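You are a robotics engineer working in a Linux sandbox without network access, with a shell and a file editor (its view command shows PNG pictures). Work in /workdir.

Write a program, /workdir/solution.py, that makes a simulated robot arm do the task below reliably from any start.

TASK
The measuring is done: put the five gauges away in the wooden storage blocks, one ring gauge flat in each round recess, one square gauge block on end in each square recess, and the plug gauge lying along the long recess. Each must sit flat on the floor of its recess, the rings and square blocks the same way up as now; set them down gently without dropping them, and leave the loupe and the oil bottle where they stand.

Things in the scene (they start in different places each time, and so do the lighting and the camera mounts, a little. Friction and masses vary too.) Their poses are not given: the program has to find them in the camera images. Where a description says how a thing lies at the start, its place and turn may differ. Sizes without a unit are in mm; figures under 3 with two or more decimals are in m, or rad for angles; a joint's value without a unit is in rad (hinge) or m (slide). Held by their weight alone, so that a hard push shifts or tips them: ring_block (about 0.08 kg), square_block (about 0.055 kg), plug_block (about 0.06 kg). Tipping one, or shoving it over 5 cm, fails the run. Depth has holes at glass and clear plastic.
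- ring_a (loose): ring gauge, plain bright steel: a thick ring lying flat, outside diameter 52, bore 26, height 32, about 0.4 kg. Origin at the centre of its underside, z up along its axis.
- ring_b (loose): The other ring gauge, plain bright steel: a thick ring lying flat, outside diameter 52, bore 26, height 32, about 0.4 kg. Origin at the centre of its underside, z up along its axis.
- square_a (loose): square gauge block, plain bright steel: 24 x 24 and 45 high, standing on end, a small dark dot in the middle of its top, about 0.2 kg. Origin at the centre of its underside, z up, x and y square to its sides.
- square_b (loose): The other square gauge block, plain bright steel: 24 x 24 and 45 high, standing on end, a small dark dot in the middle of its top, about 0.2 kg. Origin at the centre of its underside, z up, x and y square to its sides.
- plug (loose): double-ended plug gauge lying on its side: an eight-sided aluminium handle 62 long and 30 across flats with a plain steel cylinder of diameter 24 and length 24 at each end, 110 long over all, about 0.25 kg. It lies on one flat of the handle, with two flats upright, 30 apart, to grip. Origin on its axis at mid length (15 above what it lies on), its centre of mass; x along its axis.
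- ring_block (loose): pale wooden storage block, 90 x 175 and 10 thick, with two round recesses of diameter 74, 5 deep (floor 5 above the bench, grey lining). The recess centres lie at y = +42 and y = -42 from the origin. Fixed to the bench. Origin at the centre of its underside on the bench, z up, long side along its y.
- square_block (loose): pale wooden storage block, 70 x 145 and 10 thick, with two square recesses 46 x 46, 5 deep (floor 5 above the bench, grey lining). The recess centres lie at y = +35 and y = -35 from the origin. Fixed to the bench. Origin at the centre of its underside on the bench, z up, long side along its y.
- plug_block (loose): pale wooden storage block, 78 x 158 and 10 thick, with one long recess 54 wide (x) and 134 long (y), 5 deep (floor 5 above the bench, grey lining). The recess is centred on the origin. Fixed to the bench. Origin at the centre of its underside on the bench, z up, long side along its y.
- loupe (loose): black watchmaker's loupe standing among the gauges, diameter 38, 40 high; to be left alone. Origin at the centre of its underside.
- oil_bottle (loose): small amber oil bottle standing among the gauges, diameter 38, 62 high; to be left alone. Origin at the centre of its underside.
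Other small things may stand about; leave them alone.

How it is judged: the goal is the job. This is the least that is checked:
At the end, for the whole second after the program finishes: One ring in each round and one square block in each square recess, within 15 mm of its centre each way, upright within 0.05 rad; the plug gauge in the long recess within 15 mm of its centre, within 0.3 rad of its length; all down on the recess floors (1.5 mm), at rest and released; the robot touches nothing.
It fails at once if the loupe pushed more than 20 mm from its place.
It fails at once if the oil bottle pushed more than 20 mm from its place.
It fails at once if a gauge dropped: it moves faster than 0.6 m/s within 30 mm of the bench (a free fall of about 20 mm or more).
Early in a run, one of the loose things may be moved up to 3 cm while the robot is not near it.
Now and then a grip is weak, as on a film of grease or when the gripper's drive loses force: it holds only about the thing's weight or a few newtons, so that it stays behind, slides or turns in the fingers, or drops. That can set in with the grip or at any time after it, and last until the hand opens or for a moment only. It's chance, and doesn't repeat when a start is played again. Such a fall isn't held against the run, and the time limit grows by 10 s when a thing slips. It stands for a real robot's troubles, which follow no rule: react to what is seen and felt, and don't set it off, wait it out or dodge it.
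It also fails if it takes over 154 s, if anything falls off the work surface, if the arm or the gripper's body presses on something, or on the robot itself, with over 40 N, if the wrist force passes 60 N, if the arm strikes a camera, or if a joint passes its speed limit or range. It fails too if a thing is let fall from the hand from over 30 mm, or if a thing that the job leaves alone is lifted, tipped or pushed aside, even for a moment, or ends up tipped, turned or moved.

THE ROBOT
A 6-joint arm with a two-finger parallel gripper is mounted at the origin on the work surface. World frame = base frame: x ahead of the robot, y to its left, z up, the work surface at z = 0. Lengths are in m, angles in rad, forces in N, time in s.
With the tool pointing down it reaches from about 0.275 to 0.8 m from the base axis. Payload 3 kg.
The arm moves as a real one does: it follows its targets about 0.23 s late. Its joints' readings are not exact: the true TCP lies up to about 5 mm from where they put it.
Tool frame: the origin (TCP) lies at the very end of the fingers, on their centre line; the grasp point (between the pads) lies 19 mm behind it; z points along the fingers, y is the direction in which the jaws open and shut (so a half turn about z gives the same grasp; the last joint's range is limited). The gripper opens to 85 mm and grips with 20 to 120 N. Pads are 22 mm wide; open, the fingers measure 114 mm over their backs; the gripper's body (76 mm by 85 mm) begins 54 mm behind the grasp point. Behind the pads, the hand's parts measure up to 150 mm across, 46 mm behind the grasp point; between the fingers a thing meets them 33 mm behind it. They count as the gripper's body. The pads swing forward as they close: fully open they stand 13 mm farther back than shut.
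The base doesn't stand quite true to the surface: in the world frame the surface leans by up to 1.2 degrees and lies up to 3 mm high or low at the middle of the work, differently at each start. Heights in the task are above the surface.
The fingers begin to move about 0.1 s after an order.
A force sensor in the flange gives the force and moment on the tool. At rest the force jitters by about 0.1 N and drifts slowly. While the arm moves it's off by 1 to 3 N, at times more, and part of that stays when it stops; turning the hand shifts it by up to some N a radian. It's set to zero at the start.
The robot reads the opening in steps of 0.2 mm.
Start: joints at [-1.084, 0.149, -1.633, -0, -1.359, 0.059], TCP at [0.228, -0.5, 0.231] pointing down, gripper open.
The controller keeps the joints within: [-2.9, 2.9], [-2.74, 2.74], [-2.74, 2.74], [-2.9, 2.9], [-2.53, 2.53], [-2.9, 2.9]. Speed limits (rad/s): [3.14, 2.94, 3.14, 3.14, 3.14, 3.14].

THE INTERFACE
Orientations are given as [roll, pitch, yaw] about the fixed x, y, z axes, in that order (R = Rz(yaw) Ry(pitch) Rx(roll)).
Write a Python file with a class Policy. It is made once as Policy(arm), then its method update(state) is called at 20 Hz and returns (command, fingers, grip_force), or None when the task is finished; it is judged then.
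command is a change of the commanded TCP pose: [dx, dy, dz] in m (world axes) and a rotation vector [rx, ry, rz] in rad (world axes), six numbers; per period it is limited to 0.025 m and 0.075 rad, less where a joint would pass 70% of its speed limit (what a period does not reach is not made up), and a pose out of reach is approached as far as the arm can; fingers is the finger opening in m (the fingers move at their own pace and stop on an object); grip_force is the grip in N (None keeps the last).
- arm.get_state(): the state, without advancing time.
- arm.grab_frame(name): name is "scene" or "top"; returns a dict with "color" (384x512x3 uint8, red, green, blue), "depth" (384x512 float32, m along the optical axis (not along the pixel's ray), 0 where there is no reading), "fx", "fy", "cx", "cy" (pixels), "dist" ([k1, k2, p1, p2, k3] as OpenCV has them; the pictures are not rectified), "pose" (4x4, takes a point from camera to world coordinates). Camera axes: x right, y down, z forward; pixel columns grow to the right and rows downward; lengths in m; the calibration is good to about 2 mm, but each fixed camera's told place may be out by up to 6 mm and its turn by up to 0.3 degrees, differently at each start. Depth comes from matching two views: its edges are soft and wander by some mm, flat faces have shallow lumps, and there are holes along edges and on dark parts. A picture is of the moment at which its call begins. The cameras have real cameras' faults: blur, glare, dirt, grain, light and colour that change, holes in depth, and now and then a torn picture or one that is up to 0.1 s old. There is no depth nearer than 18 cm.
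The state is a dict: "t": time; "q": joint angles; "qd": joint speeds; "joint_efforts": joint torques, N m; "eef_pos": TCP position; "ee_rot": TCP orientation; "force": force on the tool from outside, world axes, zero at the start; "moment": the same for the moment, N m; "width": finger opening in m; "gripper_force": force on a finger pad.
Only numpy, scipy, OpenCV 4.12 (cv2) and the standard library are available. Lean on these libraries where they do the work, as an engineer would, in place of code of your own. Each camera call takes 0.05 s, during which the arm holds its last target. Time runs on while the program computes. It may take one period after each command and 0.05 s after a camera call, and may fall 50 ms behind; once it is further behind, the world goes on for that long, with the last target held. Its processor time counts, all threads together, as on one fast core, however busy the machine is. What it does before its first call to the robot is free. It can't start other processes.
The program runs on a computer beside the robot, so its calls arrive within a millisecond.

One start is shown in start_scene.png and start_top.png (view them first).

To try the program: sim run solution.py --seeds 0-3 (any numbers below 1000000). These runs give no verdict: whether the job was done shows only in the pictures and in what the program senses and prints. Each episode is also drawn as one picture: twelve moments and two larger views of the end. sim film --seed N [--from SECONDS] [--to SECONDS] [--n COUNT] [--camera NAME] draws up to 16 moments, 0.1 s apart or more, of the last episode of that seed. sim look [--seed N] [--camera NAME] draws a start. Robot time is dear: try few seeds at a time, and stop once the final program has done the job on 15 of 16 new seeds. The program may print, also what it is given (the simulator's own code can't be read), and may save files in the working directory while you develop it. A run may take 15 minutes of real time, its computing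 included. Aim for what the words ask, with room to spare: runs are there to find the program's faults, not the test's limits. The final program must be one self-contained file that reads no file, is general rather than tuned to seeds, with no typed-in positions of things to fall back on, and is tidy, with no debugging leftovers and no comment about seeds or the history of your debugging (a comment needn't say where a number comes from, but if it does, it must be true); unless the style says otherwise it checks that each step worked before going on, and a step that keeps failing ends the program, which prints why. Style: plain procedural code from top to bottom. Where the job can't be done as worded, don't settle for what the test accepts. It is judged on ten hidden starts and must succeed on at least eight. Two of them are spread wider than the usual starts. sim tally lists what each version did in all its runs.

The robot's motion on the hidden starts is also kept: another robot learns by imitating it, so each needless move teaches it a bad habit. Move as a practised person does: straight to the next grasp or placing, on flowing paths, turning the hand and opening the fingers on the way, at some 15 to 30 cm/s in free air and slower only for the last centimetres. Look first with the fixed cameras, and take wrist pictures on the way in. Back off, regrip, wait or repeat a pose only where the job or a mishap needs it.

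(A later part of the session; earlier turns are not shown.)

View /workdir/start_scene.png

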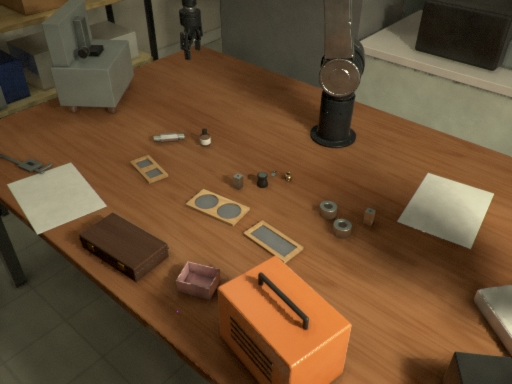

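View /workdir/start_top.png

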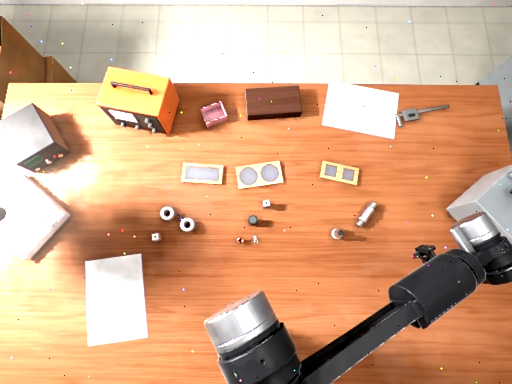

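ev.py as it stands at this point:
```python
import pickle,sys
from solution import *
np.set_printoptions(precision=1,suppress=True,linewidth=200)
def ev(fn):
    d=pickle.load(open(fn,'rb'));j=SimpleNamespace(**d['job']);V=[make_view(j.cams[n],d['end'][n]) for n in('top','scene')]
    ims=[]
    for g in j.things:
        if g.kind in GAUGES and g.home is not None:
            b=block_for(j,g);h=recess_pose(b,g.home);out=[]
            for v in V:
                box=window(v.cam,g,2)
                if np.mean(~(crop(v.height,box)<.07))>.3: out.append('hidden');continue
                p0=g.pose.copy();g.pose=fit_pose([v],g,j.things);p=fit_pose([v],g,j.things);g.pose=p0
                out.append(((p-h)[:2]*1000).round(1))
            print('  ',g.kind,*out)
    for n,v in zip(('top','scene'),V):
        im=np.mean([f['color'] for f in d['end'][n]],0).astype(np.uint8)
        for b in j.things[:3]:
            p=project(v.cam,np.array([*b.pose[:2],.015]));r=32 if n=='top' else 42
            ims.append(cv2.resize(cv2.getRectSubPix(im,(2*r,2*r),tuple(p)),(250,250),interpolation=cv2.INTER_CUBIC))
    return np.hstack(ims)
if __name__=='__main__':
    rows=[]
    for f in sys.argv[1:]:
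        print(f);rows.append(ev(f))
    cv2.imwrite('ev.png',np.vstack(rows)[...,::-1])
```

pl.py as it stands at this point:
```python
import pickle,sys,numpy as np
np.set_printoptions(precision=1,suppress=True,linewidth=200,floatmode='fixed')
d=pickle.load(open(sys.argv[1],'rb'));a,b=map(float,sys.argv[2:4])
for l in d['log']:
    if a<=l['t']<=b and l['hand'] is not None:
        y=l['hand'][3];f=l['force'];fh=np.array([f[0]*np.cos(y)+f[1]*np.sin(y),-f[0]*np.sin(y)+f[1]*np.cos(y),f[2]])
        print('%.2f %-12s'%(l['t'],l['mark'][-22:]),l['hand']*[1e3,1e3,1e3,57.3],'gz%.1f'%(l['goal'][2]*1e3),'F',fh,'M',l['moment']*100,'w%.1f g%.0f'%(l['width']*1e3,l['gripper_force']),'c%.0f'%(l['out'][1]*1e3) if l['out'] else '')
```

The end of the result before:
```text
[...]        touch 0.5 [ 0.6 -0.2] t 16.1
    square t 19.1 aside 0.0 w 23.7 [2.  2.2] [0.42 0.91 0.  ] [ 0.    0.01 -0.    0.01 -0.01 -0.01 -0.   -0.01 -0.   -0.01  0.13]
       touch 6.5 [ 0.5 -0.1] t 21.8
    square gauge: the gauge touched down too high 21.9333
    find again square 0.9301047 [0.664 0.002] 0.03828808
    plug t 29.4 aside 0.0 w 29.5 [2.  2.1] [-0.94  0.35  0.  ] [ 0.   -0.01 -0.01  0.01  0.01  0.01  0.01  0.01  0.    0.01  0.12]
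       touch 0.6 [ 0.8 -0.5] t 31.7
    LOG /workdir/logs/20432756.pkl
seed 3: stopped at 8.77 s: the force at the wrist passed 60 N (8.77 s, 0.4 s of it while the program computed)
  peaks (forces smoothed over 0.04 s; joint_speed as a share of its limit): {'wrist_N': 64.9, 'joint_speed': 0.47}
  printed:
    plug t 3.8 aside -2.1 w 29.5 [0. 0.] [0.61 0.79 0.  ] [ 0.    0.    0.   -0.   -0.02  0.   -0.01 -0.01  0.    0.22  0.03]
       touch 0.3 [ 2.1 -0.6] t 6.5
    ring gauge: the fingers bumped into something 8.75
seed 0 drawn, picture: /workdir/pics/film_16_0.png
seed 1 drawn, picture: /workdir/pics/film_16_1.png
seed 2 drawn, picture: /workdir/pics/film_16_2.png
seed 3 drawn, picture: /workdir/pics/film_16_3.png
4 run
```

```bash
cd /workdir; ls logs; python3 ev.py logs/20430332.pkl logs/20425349.pkl logs/20432756.pkl; python3 pl.py logs/20432756.pkl 18.9 22 | cut -c1-160;  python3 pl.py $(ls -t logs/hard*|head -1) 7.5 9|cut -c1-160
```

View /workdir/pics/film_16_3.png

View /workdir/ev.png

```text
20220594.pkl
20425349.pkl
20430332.pkl
20432756.pkl
hard1019.pkl
logs/20430332.pkl
   ring hidden [ 0.5 -6.6]
   ring [-3.9 -1.2] [-2.5  0.2]
   plug [-4.8  0.7] [-2.8 -1.4]
   square hidden [-3.4 -1.8]
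   square hidden [-4.6  2.3]
logs/20425349.pkl
   plug [2.7 0.3] [-8.   5.6]
   ring [-5.7 -0.1] [-4.1  1.8]
   ring hidden [-3.   2.8]
   square hidden [-7.2 -7.9]
   square hidden [-2.1  5.6]
logs/20432756.pkl
   plug hidden [ 0.9 -0.6]
   ring [-1.1  0.3] [ 1.4 -0.2]
   ring [-0.4  0.5] [1.5 0.1]
   square [-3.6 -1.4] [-3.3 -1.1]
   square [-2.5 -0.8] [-0.2 -0.7]
18.93 put_away/grip [474.2 295.6  14.2 -25.1] gz13.0 F [-0.1  1.0  0.5] M [-1.4  1.1 -1.1] w34.3 g0 c22
18.98 put_away/grip [474.1 295.6  14.0 -25.1] gz13.0 F [-0.9  1.3  0.1] M [-0.9  1.3 -1.2] w30.3 g0 c18
19.03 put_away/grip [474.1 295.7  13.9 -25.1] gz13.0 F [-0.5  1.2  0.3] M [-1.9  1.3 -1.4] w26.3 g0 c0
19.08 put_away/grip [474.2 295.8  14.0 -25.1] gz13.0 F [ 0.2  1.1 10.2] M [  5.8 -14.8  -1.3] w23.7 g24 c0
19.13 away/carry_home/travel [474.2 295.7  14.0 -25.1] gz13.0 F [-0.2  1.3  7.6] M [  2.5 -11.5  -0.3] w23.7 g23 c0
19.18 away/carry_home/travel [474.2 295.8  14.0 -25.1] gz13.2 F [-0.2  1.2  7.4] M [  4.7 -10.1  -1.0] w23.7 g23 c0
19.23 away/carry_home/travel [474.2 295.8  14.0 -25.1] gz14.3 F [0.1 1.1 7.4] M [ 4.9 -9.7 -0.3] w23.7 g23 c0
19.28 away/carry_home/travel [474.2 295.8  14.0 -25.1] gz16.9 F [-0.6  1.3  7.4] M [  3.7 -10.4  -1.4] w23.7 g23 c0
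19.33 away/carry_home/travel [474.2 295.8  14.0 -25.1] gz21.4 F [-0.0  1.1  7.4] M [ 3.6 -9.8 -1.7] w23.7 g23 c0
19.38 away/carry_home/travel [474.2 295.7  14.0 -25.1] gz27.8 F [0.2 1.0 7.2] M [  4.3 -11.1  -1.3] w23.7 g23 c0
19.43 away/carry_home/travel [474.2 295.8  14.0 -25.1] gz35.7 F [-0.2  1.1  7.6] M [  3.7 -10.2  -1.5] w23.7 g23 c0
19.48 away/carry_home/travel [473.7 295.4  14.5 -25.1] gz44.5 F [-0.4  1.6 -3.2] M [ 2.5 -4.6  0.5] w23.7 g22 c0
19.53 away/carry_home/travel [472.2 294.4  17.0 -25.1] gz53.5 F [-0.1  0.8 -3.1] M [ 0.1 -2.6 -1.1] w23.7 g22 c0
19.58 away/carry_home/travel [470.5 293.3  21.7 -25.2] gz62.5 F [-0.8  0.4 -2.7] M [-0.4 -0.0 -1.6] w23.7 g22 c0
19.63 away/carry_home/travel [469.4 292.6  28.2 -25.3] gz71.4 F [-0.0 -0.0 -3.0] M [-3.2  3.7 -0.6] w23.7 g22 c0
19.68 away/carry_home/travel [470.0 292.0  36.4 -25.7] gz79.6 F [-0.8  0.1 -2.7] M [5.3 7.7 0.2] w23.7 g22 c0
19.73 away/carry_home/travel [473.0 289.9  46.0 -26.6] gz86.3 F [-1.2  0.9 -1.9] M [9.0 4.4 1.1] w23.7 g22 c0
19.78 away/carry_home/travel [477.5 285.9  55.7 -27.9] gz91.3 F [-1.2  0.8 -1.0] M [ 8.2  2.1 -0.7] w23.7 g22 c0
19.83 away/carry_home/travel [482.7 279.9  64.5 -29.7] gz94.3 F [-0.8  0.5 -1.5] M [ 6.7  2.6 -0.7] w23.7 g22 c0
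19.88 away/carry_home/travel [488.3 272.2  72.1 -31.7] gz95.7 F [-1.9  0.9 -1.0] M [ 4.8  2.4 -0.3] w23.7 g22 c0
19.93 away/carry_home/travel [494.4 263.4  78.5 -34.0] gz96.0 F [-0.4  0.8 -1.8] M [ 2.7  2.2 -0.6] w23.7 g22 c0
19.98 away/carry_home/travel [500.9 253.8  83.6 -36.5] gz96.0 F [-0.4 -0.1 -1.4] M [ 2.0 -0.2  0.7] w23.7 g22 c0
20.03 away/carry_home/travel [507.7 243.7  87.4 -39.1] gz96.0 F [-1.1  0.2 -0.5] M [ 2.5 -1.6 -2.0] w23.7 g22 c0
20.08 away/carry_home/travel [514.8 233.3  90.8 -41.8] gz96.0 F [-0.5  0.2 -1.7] M [ 0.7  1.8 -0.6] w23.7 g22 c0
20.13 away/carry_home/travel [522.3 222.9  94.5 -44.6] gz96.0 F [-0.3  0.5 -1.7] M [ 1.1  1.2 -0.3] w23.7 g22 c0
20.18 away/carry_home/travel [530.0 212.4  97.5 -47.4] gz96.0 F [-1.2  0.9 -0.8] M [-0.7 -0.3 -1.2] w23.7 g22 c0
20.23 away/carry_home/travel [537.6 201.6  99.3 -50.2] gz96.0 F [-0.5  2.4 -1.2] M [-1.1  0.3 -0.2] w23.7 g22 c0
20.28 away/carry_home/travel [544.9 190.6 100.2 -53.0] gz96.0 F [ 0.2 -0.0 -2.2] M [-0.4 -0.8 -1.1] w23.7 g22 c0
20.33 away/carry_home/travel [552.0 179.6 100.5 -55.8] gz96.0 F [ 0.7 -0.0 -1.4] M [-1.0  1.0  0.3] w23.7 g22 c0
20.38 away/carry_home/travel [559.2 168.5 100.7 -58.7] gz96.0 F [-0.1 -0.0 -1.9] M [-0.2  2.3 -0.2] w23.7 g22 c0
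20.43 put_away/carry_home [566.4 157.4 100.8 -61.5] gz96.0 F [-0.4  0.0 -1.4] M [-1.0  0.5 -0.7] w23.7 g22 c0
20.53 put_away/carry_home [580.8 135.5 101.1 -67.1] gz96.0 F [ 0.9  0.8 -2.3] M [-4.0 -4.1  0.5] w23.7 g11 c0
20.58 put_away/carry_home [587.0 125.9 101.0 -69.5] gz95.9 F [-0.0  0.4 -2.9] M [-0.7 -0.2 -0.8] w23.5 g30 c0
20.63 put_away/carry_home [592.8 116.6 101.0 -72.0] gz95.3 F [-1.5 -0.1 -1.3] M [3.4 3.6 0.8] w23.5 g30 c0
20.68 put_away/carry_home [599.3 106.7 101.2 -74.6] gz93.9 F [-0.9  0.3 -2.4] M [4.0 1.6 0.5] w23.5 g30 c0
20.73 put_away/carry_home [606.4  96.1 101.4 -77.4] gz91.3 F [-0.7 -1.2 -2.1] M [3.7 2.1 0.3] w23.5 g30 c0
20.78 put_away/carry_home [614.3  84.7 101.3 -80.4] gz87.6 F [-0.6 -0.4 -2.2] M [3.4 1.3 1.0] w23.5 g30 c0
20.83 put_away/carry_home [622.5  72.8 100.7 -83.5] gz82.6 F [-0.0 -1.2 -1.5] M [0.6 1.3 0.7] w23.5 g30 c0
20.88 put_away/carry_home [630.6  60.8  99.3 -86.6] gz76.4 F [ 0.9 -0.5 -0.8] M [-0.7 -0.9  0.5] w23.5 g30 c0
20.93 put_away/carry_home [638.2  49.3  97.0 -89.5] gz69.1 F [ 1.1  0.5 -1.1] M [-2.2 -3.6 -0.0] w23.5 g30 c0
20.98 put_away/carry_home [644.9  38.7  93.5 -92.1] gz61.2 F [ 1.2  0.7 -1.2] M [-4.4 -6.5  1.3] w23.5 g30 c0
21.03 put_away/carry_home [650.0  29.3  89.0 -94.4] gz53.4 F [ 0.5  0.4 -0.8] M [-5.9 -6.4  0.5] w23.5 g30 c0
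21.08 put_away/carry_home [653.3  21.6  83.3 -96.2] gz46.4 F [ 1.3  0.6 -1.0] M [-6.7 -2.1  2.2] w23.5 g30 c0
21.13 put_away/carry_home [656.3  15.7  76.9 -97.6] gz40.5 F [ 2.2 -0.8 -1.3] M [-5.5 -0.6  0.4] w23.5 g30 c0
21.18 put_away/carry_home [659.2  11.2  69.8 -98.7] gz35.9 F [ 1.3 -0.9 -1.1] M [-3.6 -3.9  2.2] w23.5 g30 c0
21.23 put_away/carry_home [661.3   7.9  62.3 -99.5] gz32.1 F [ 0.1 -1.1 -1.9] M [-3.2 -4.3  2.2] w23.5 g30 c0
21.28 put_away/carry_home [ 662.5    5.4   55.0 -100.0] gz29.3 F [ 0.6 -0.6 -2.1] M [-1.0 -2.1  2.4] w23.5 g30 c0
21.33 put_away/carry_home [ 663.0    3.6   48.3 -100.4] gz27.4 F [ 1.0 -1.0 -1.1] M [-0.8 -2.3  1.9] w23.5 g30 c0
21.38 put_away/carry_home [ 663.5    2.3   42.7 -100.6] gz26.3 F [ 1.1 -0.2 -2.4] M [-2.2 -0.6  2.0] w23.5 g30 c0
21.43 put_away/carry_home [ 663.8    1.8   38.1 -100.9] gz25.5 F [ 1.2 -0.3 -2.1] M [-0.6  0.5  1.3] w23.5 g30 c0
21.48 put_away/carry_home [ 664.2    1.4   34.5 -101.0] gz24.7 F [ 1.3 -0.6 -1.5] M [ 1.7 -0.2  2.4] w23.5 g30 c0
21.53 put_away/carry_home [ 664.6    1.1   31.9 -101.1] gz24.0 F [ 0.8 -0.3 -1.7] M [ 0.8 -1.4  1.5] w23.5 g30 c0
21.58 put_away/carry_home [ 664.9    0.7   30.0 -101.2] gz23.2 F [ 1.4 -0.8 -1.9] M [ 0.9 -0.6  2.2] w23.5 g30 c0
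21.63 put_away/carry_home [ 665.2    0.5   28.6 -101.2] gz22.5 F [ 1.5 -0.5 -1.3] M [1.8 0.1 2.1] w23.5 g30 c0
21.68 put_away/carry_home [ 665.4    0.4   27.4 -101.3] gz21.7 F [ 1.1 -0.7 -0.8] M [-0.4  0.2  1.8] w23.5 g30 c0
21.73 put_away/carry_home [ 665.6    0.3   26.4 -101.3] gz21.0 F [ 0.8 -0.7 -1.2] M [ 0.6 -0.5  3.0] w23.5 g30 c0
21.78 put_away/release [ 665.8    0.2   25.5 -101.3] gz25.5 F [ 0.6 -3.6  9.7] M [24.3 58.1  2.2] w23.5 g32 c40
21.83 put_away/release [ 665.9    0.2   25.4 -101.3] gz25.5 F [ 1.8 -5.8 18.2] M [ 10.0 109.5   3.6] w23.5 g33 c40
21.93 stand_clear  [ 666.4    0.2   25.2 -101.3] gz25.2 F [1.6 0.3 1.0] M [ 1.5 -2.3  2.6] w29.5 g0 c48
21.98 stand_clear  [ 666.5    0.2   25.1 -101.3] gz25.4 F [1.6 0.2 0.4] M [ 0.8 -1.0  1.8] w36.9 g0 c48
7.50 put_away/reach_for [ 612.7 -157.2   69.1  -88.8] gz67.0 F [ 0.4  1.8 -0.3] M [ 1.7 -1.6  0.9] w72.7 g0 c82
7.55 put_away/reach_for [ 601.7 -163.8   69.8  -88.9] gz67.0 F [ 1.1  0.8 -1.7] M [-0.4 -0.4 -0.3] w79.5 g0 c82
7.60 put_away/reach_for [ 590.4 -170.5   70.2  -88.9] gz67.0 F [ 0.7  0.1 -0.2] M [ 0.8 -0.2  0.8] w81.8 g0 c82
7.65 put_away/reach_for [ 578.9 -177.2   70.6  -88.9] gz67.0 F [ 1.0  0.6 -0.1] M [ 0.0 -0.2  0.7] w82.0 g0 c82
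7.70 put_away/reach_for [ 567.4 -184.1   70.8  -89.0] gz67.0 F [ 1.2  0.2 -0.7] M [-0.6  1.0 -0.0] w82.0 g0 c82
7.75 put_away/reach_for [ 555.8 -190.9   70.9  -89.0] gz67.0 F [ 0.1  0.2 -0.9] M [ 2.0 -0.1  0.1] w82.0 g0 c82
7.80 put_away/reach_for [ 544.1 -197.7   71.0  -89.0] gz67.0 F [ 2.4  0.2 -0.5] M [-0.9 -0.0  0.6] w82.0 g0 c82
7.85 put_away/reach_for [ 532.4 -204.6   71.1  -89.0] gz67.0 F [1.7 0.0 0.0] M [0.1 0.1 0.2] w82.0 g0 c82
7.90 put_away/reach_for [ 520.7 -211.5   71.1  -89.1] gz67.0 F [ 1.1 -0.4  0.5] M [-0.5  0.4  1.2] w82.0 g0 c82
7.95 put_away/reach_for [ 509.0 -218.3   71.2  -89.1] gz66.6 F [ 0.3  0.0 -0.1] M [-0.2  0.5  0.1] w82.0 g0 c82
8.00 put_away/reach_for [ 497.3 -225.2   71.2  -89.1] gz65.6 F [ 0.8  0.1 -0.6] M [0.1 0.4 0.3] w82.0 g0 c82
8.05 put_away/reach_for [ 485.6 -232.1   71.2  -89.1] gz63.5 F [ 1.2  0.7 -0.5] M [ 0.6 -1.4  0.5] w82.0 g0 c82
8.10 put_away/reach_for [ 473.9 -238.9   70.9  -89.2] gz60.4 F [ 0.7  0.7 -0.6] M [0.5 2.5 0.7] w82.0 g0 c82
8.15 put_away/reach_for [ 462.4 -245.7   70.4  -89.2] gz55.9 F [ 0.7  0.6 -0.3] M [0.9 1.1 1.0] w82.0 g0 c82
8.20 put_away/reach_for [ 451.6 -252.1   69.2  -89.2] gz50.2 F [ 1.2 -0.7 -0.7] M [-1.3  2.3  0.3] w82.0 g0 c82
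8.25 put_away/reach_for [ 441.7 -257.8   67.2  -89.3] gz43.4 F [ 0.3 -0.4 -0.5] M [-1.8  4.7  0.9] w82.0 g0 c82
8.30 put_away/reach_for [ 433.2 -262.8   64.3  -89.3] gz36.2 F [ 0.9 -0.9  1.1] M [-1.2  4.3  1.3] w82.0 g0 c82
8.35 put_away/reach_for [ 426.5 -266.7   60.2  -89.4] gz29.2 F [0.9 0.5 0.2] M [-2.6  3.8  1.7] w82.0 g0 c82
8.40 put_away/reach_for [ 421.6 -269.7   55.4  -89.6] gz22.9 F [ 2.2 -0.3  0.1] M [-1.7  4.7  1.4] w82.0 g0 c82
8.45 put_away/reach_for [ 418.2 -272.0   50.8  -89.7] gz17.8 F [ 1.0 -0.4 -0.2] M [-1.5  5.0  1.8] w82.0 g0 c82
8.50 put_away/reach_for [ 415.7 -273.7   45.1  -89.8] gz13.9 F [ 1.0 -0.0 -0.2] M [-1.3  3.4  0.7] w82.0 g0 c82
8.55 put_away/reach_for [ 413.5 -274.7   38.5  -89.8] gz11.3 F [ 1.2  0.3 -0.7] M [-2.0  2.8  0.8] w82.0 g0 c82
8.60 put_away/reach_for [ 411.6 -275.0   31.8  -89.9] gz9.8 F [ 0.6  0.3 -0.5] M [-0.6  2.0  0.9] w82.0 g0 c82
8.65 put_away/reach_for [ 410.0 -275.1   25.7  -89.9] gz9.1 F [ 0.5  0.7 -0.3] M [-0.3  0.7 -0.4] w82.0 g0 c82
8.70 put_away/reach_for [ 408.8 -275.0   20.7  -89.9] gz9.0 F [ 0.6  0.1 -0.8] M [-1.0  1.7 -0.2] w82.0 g0 c82
8.75 stand_clear  [ 407.9 -275.2   18.3  -89.9] gz18.3 F [-4.6 -9.2 88.5] M [102.6 537.4 -17.7] w82.0 g45 c76
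```

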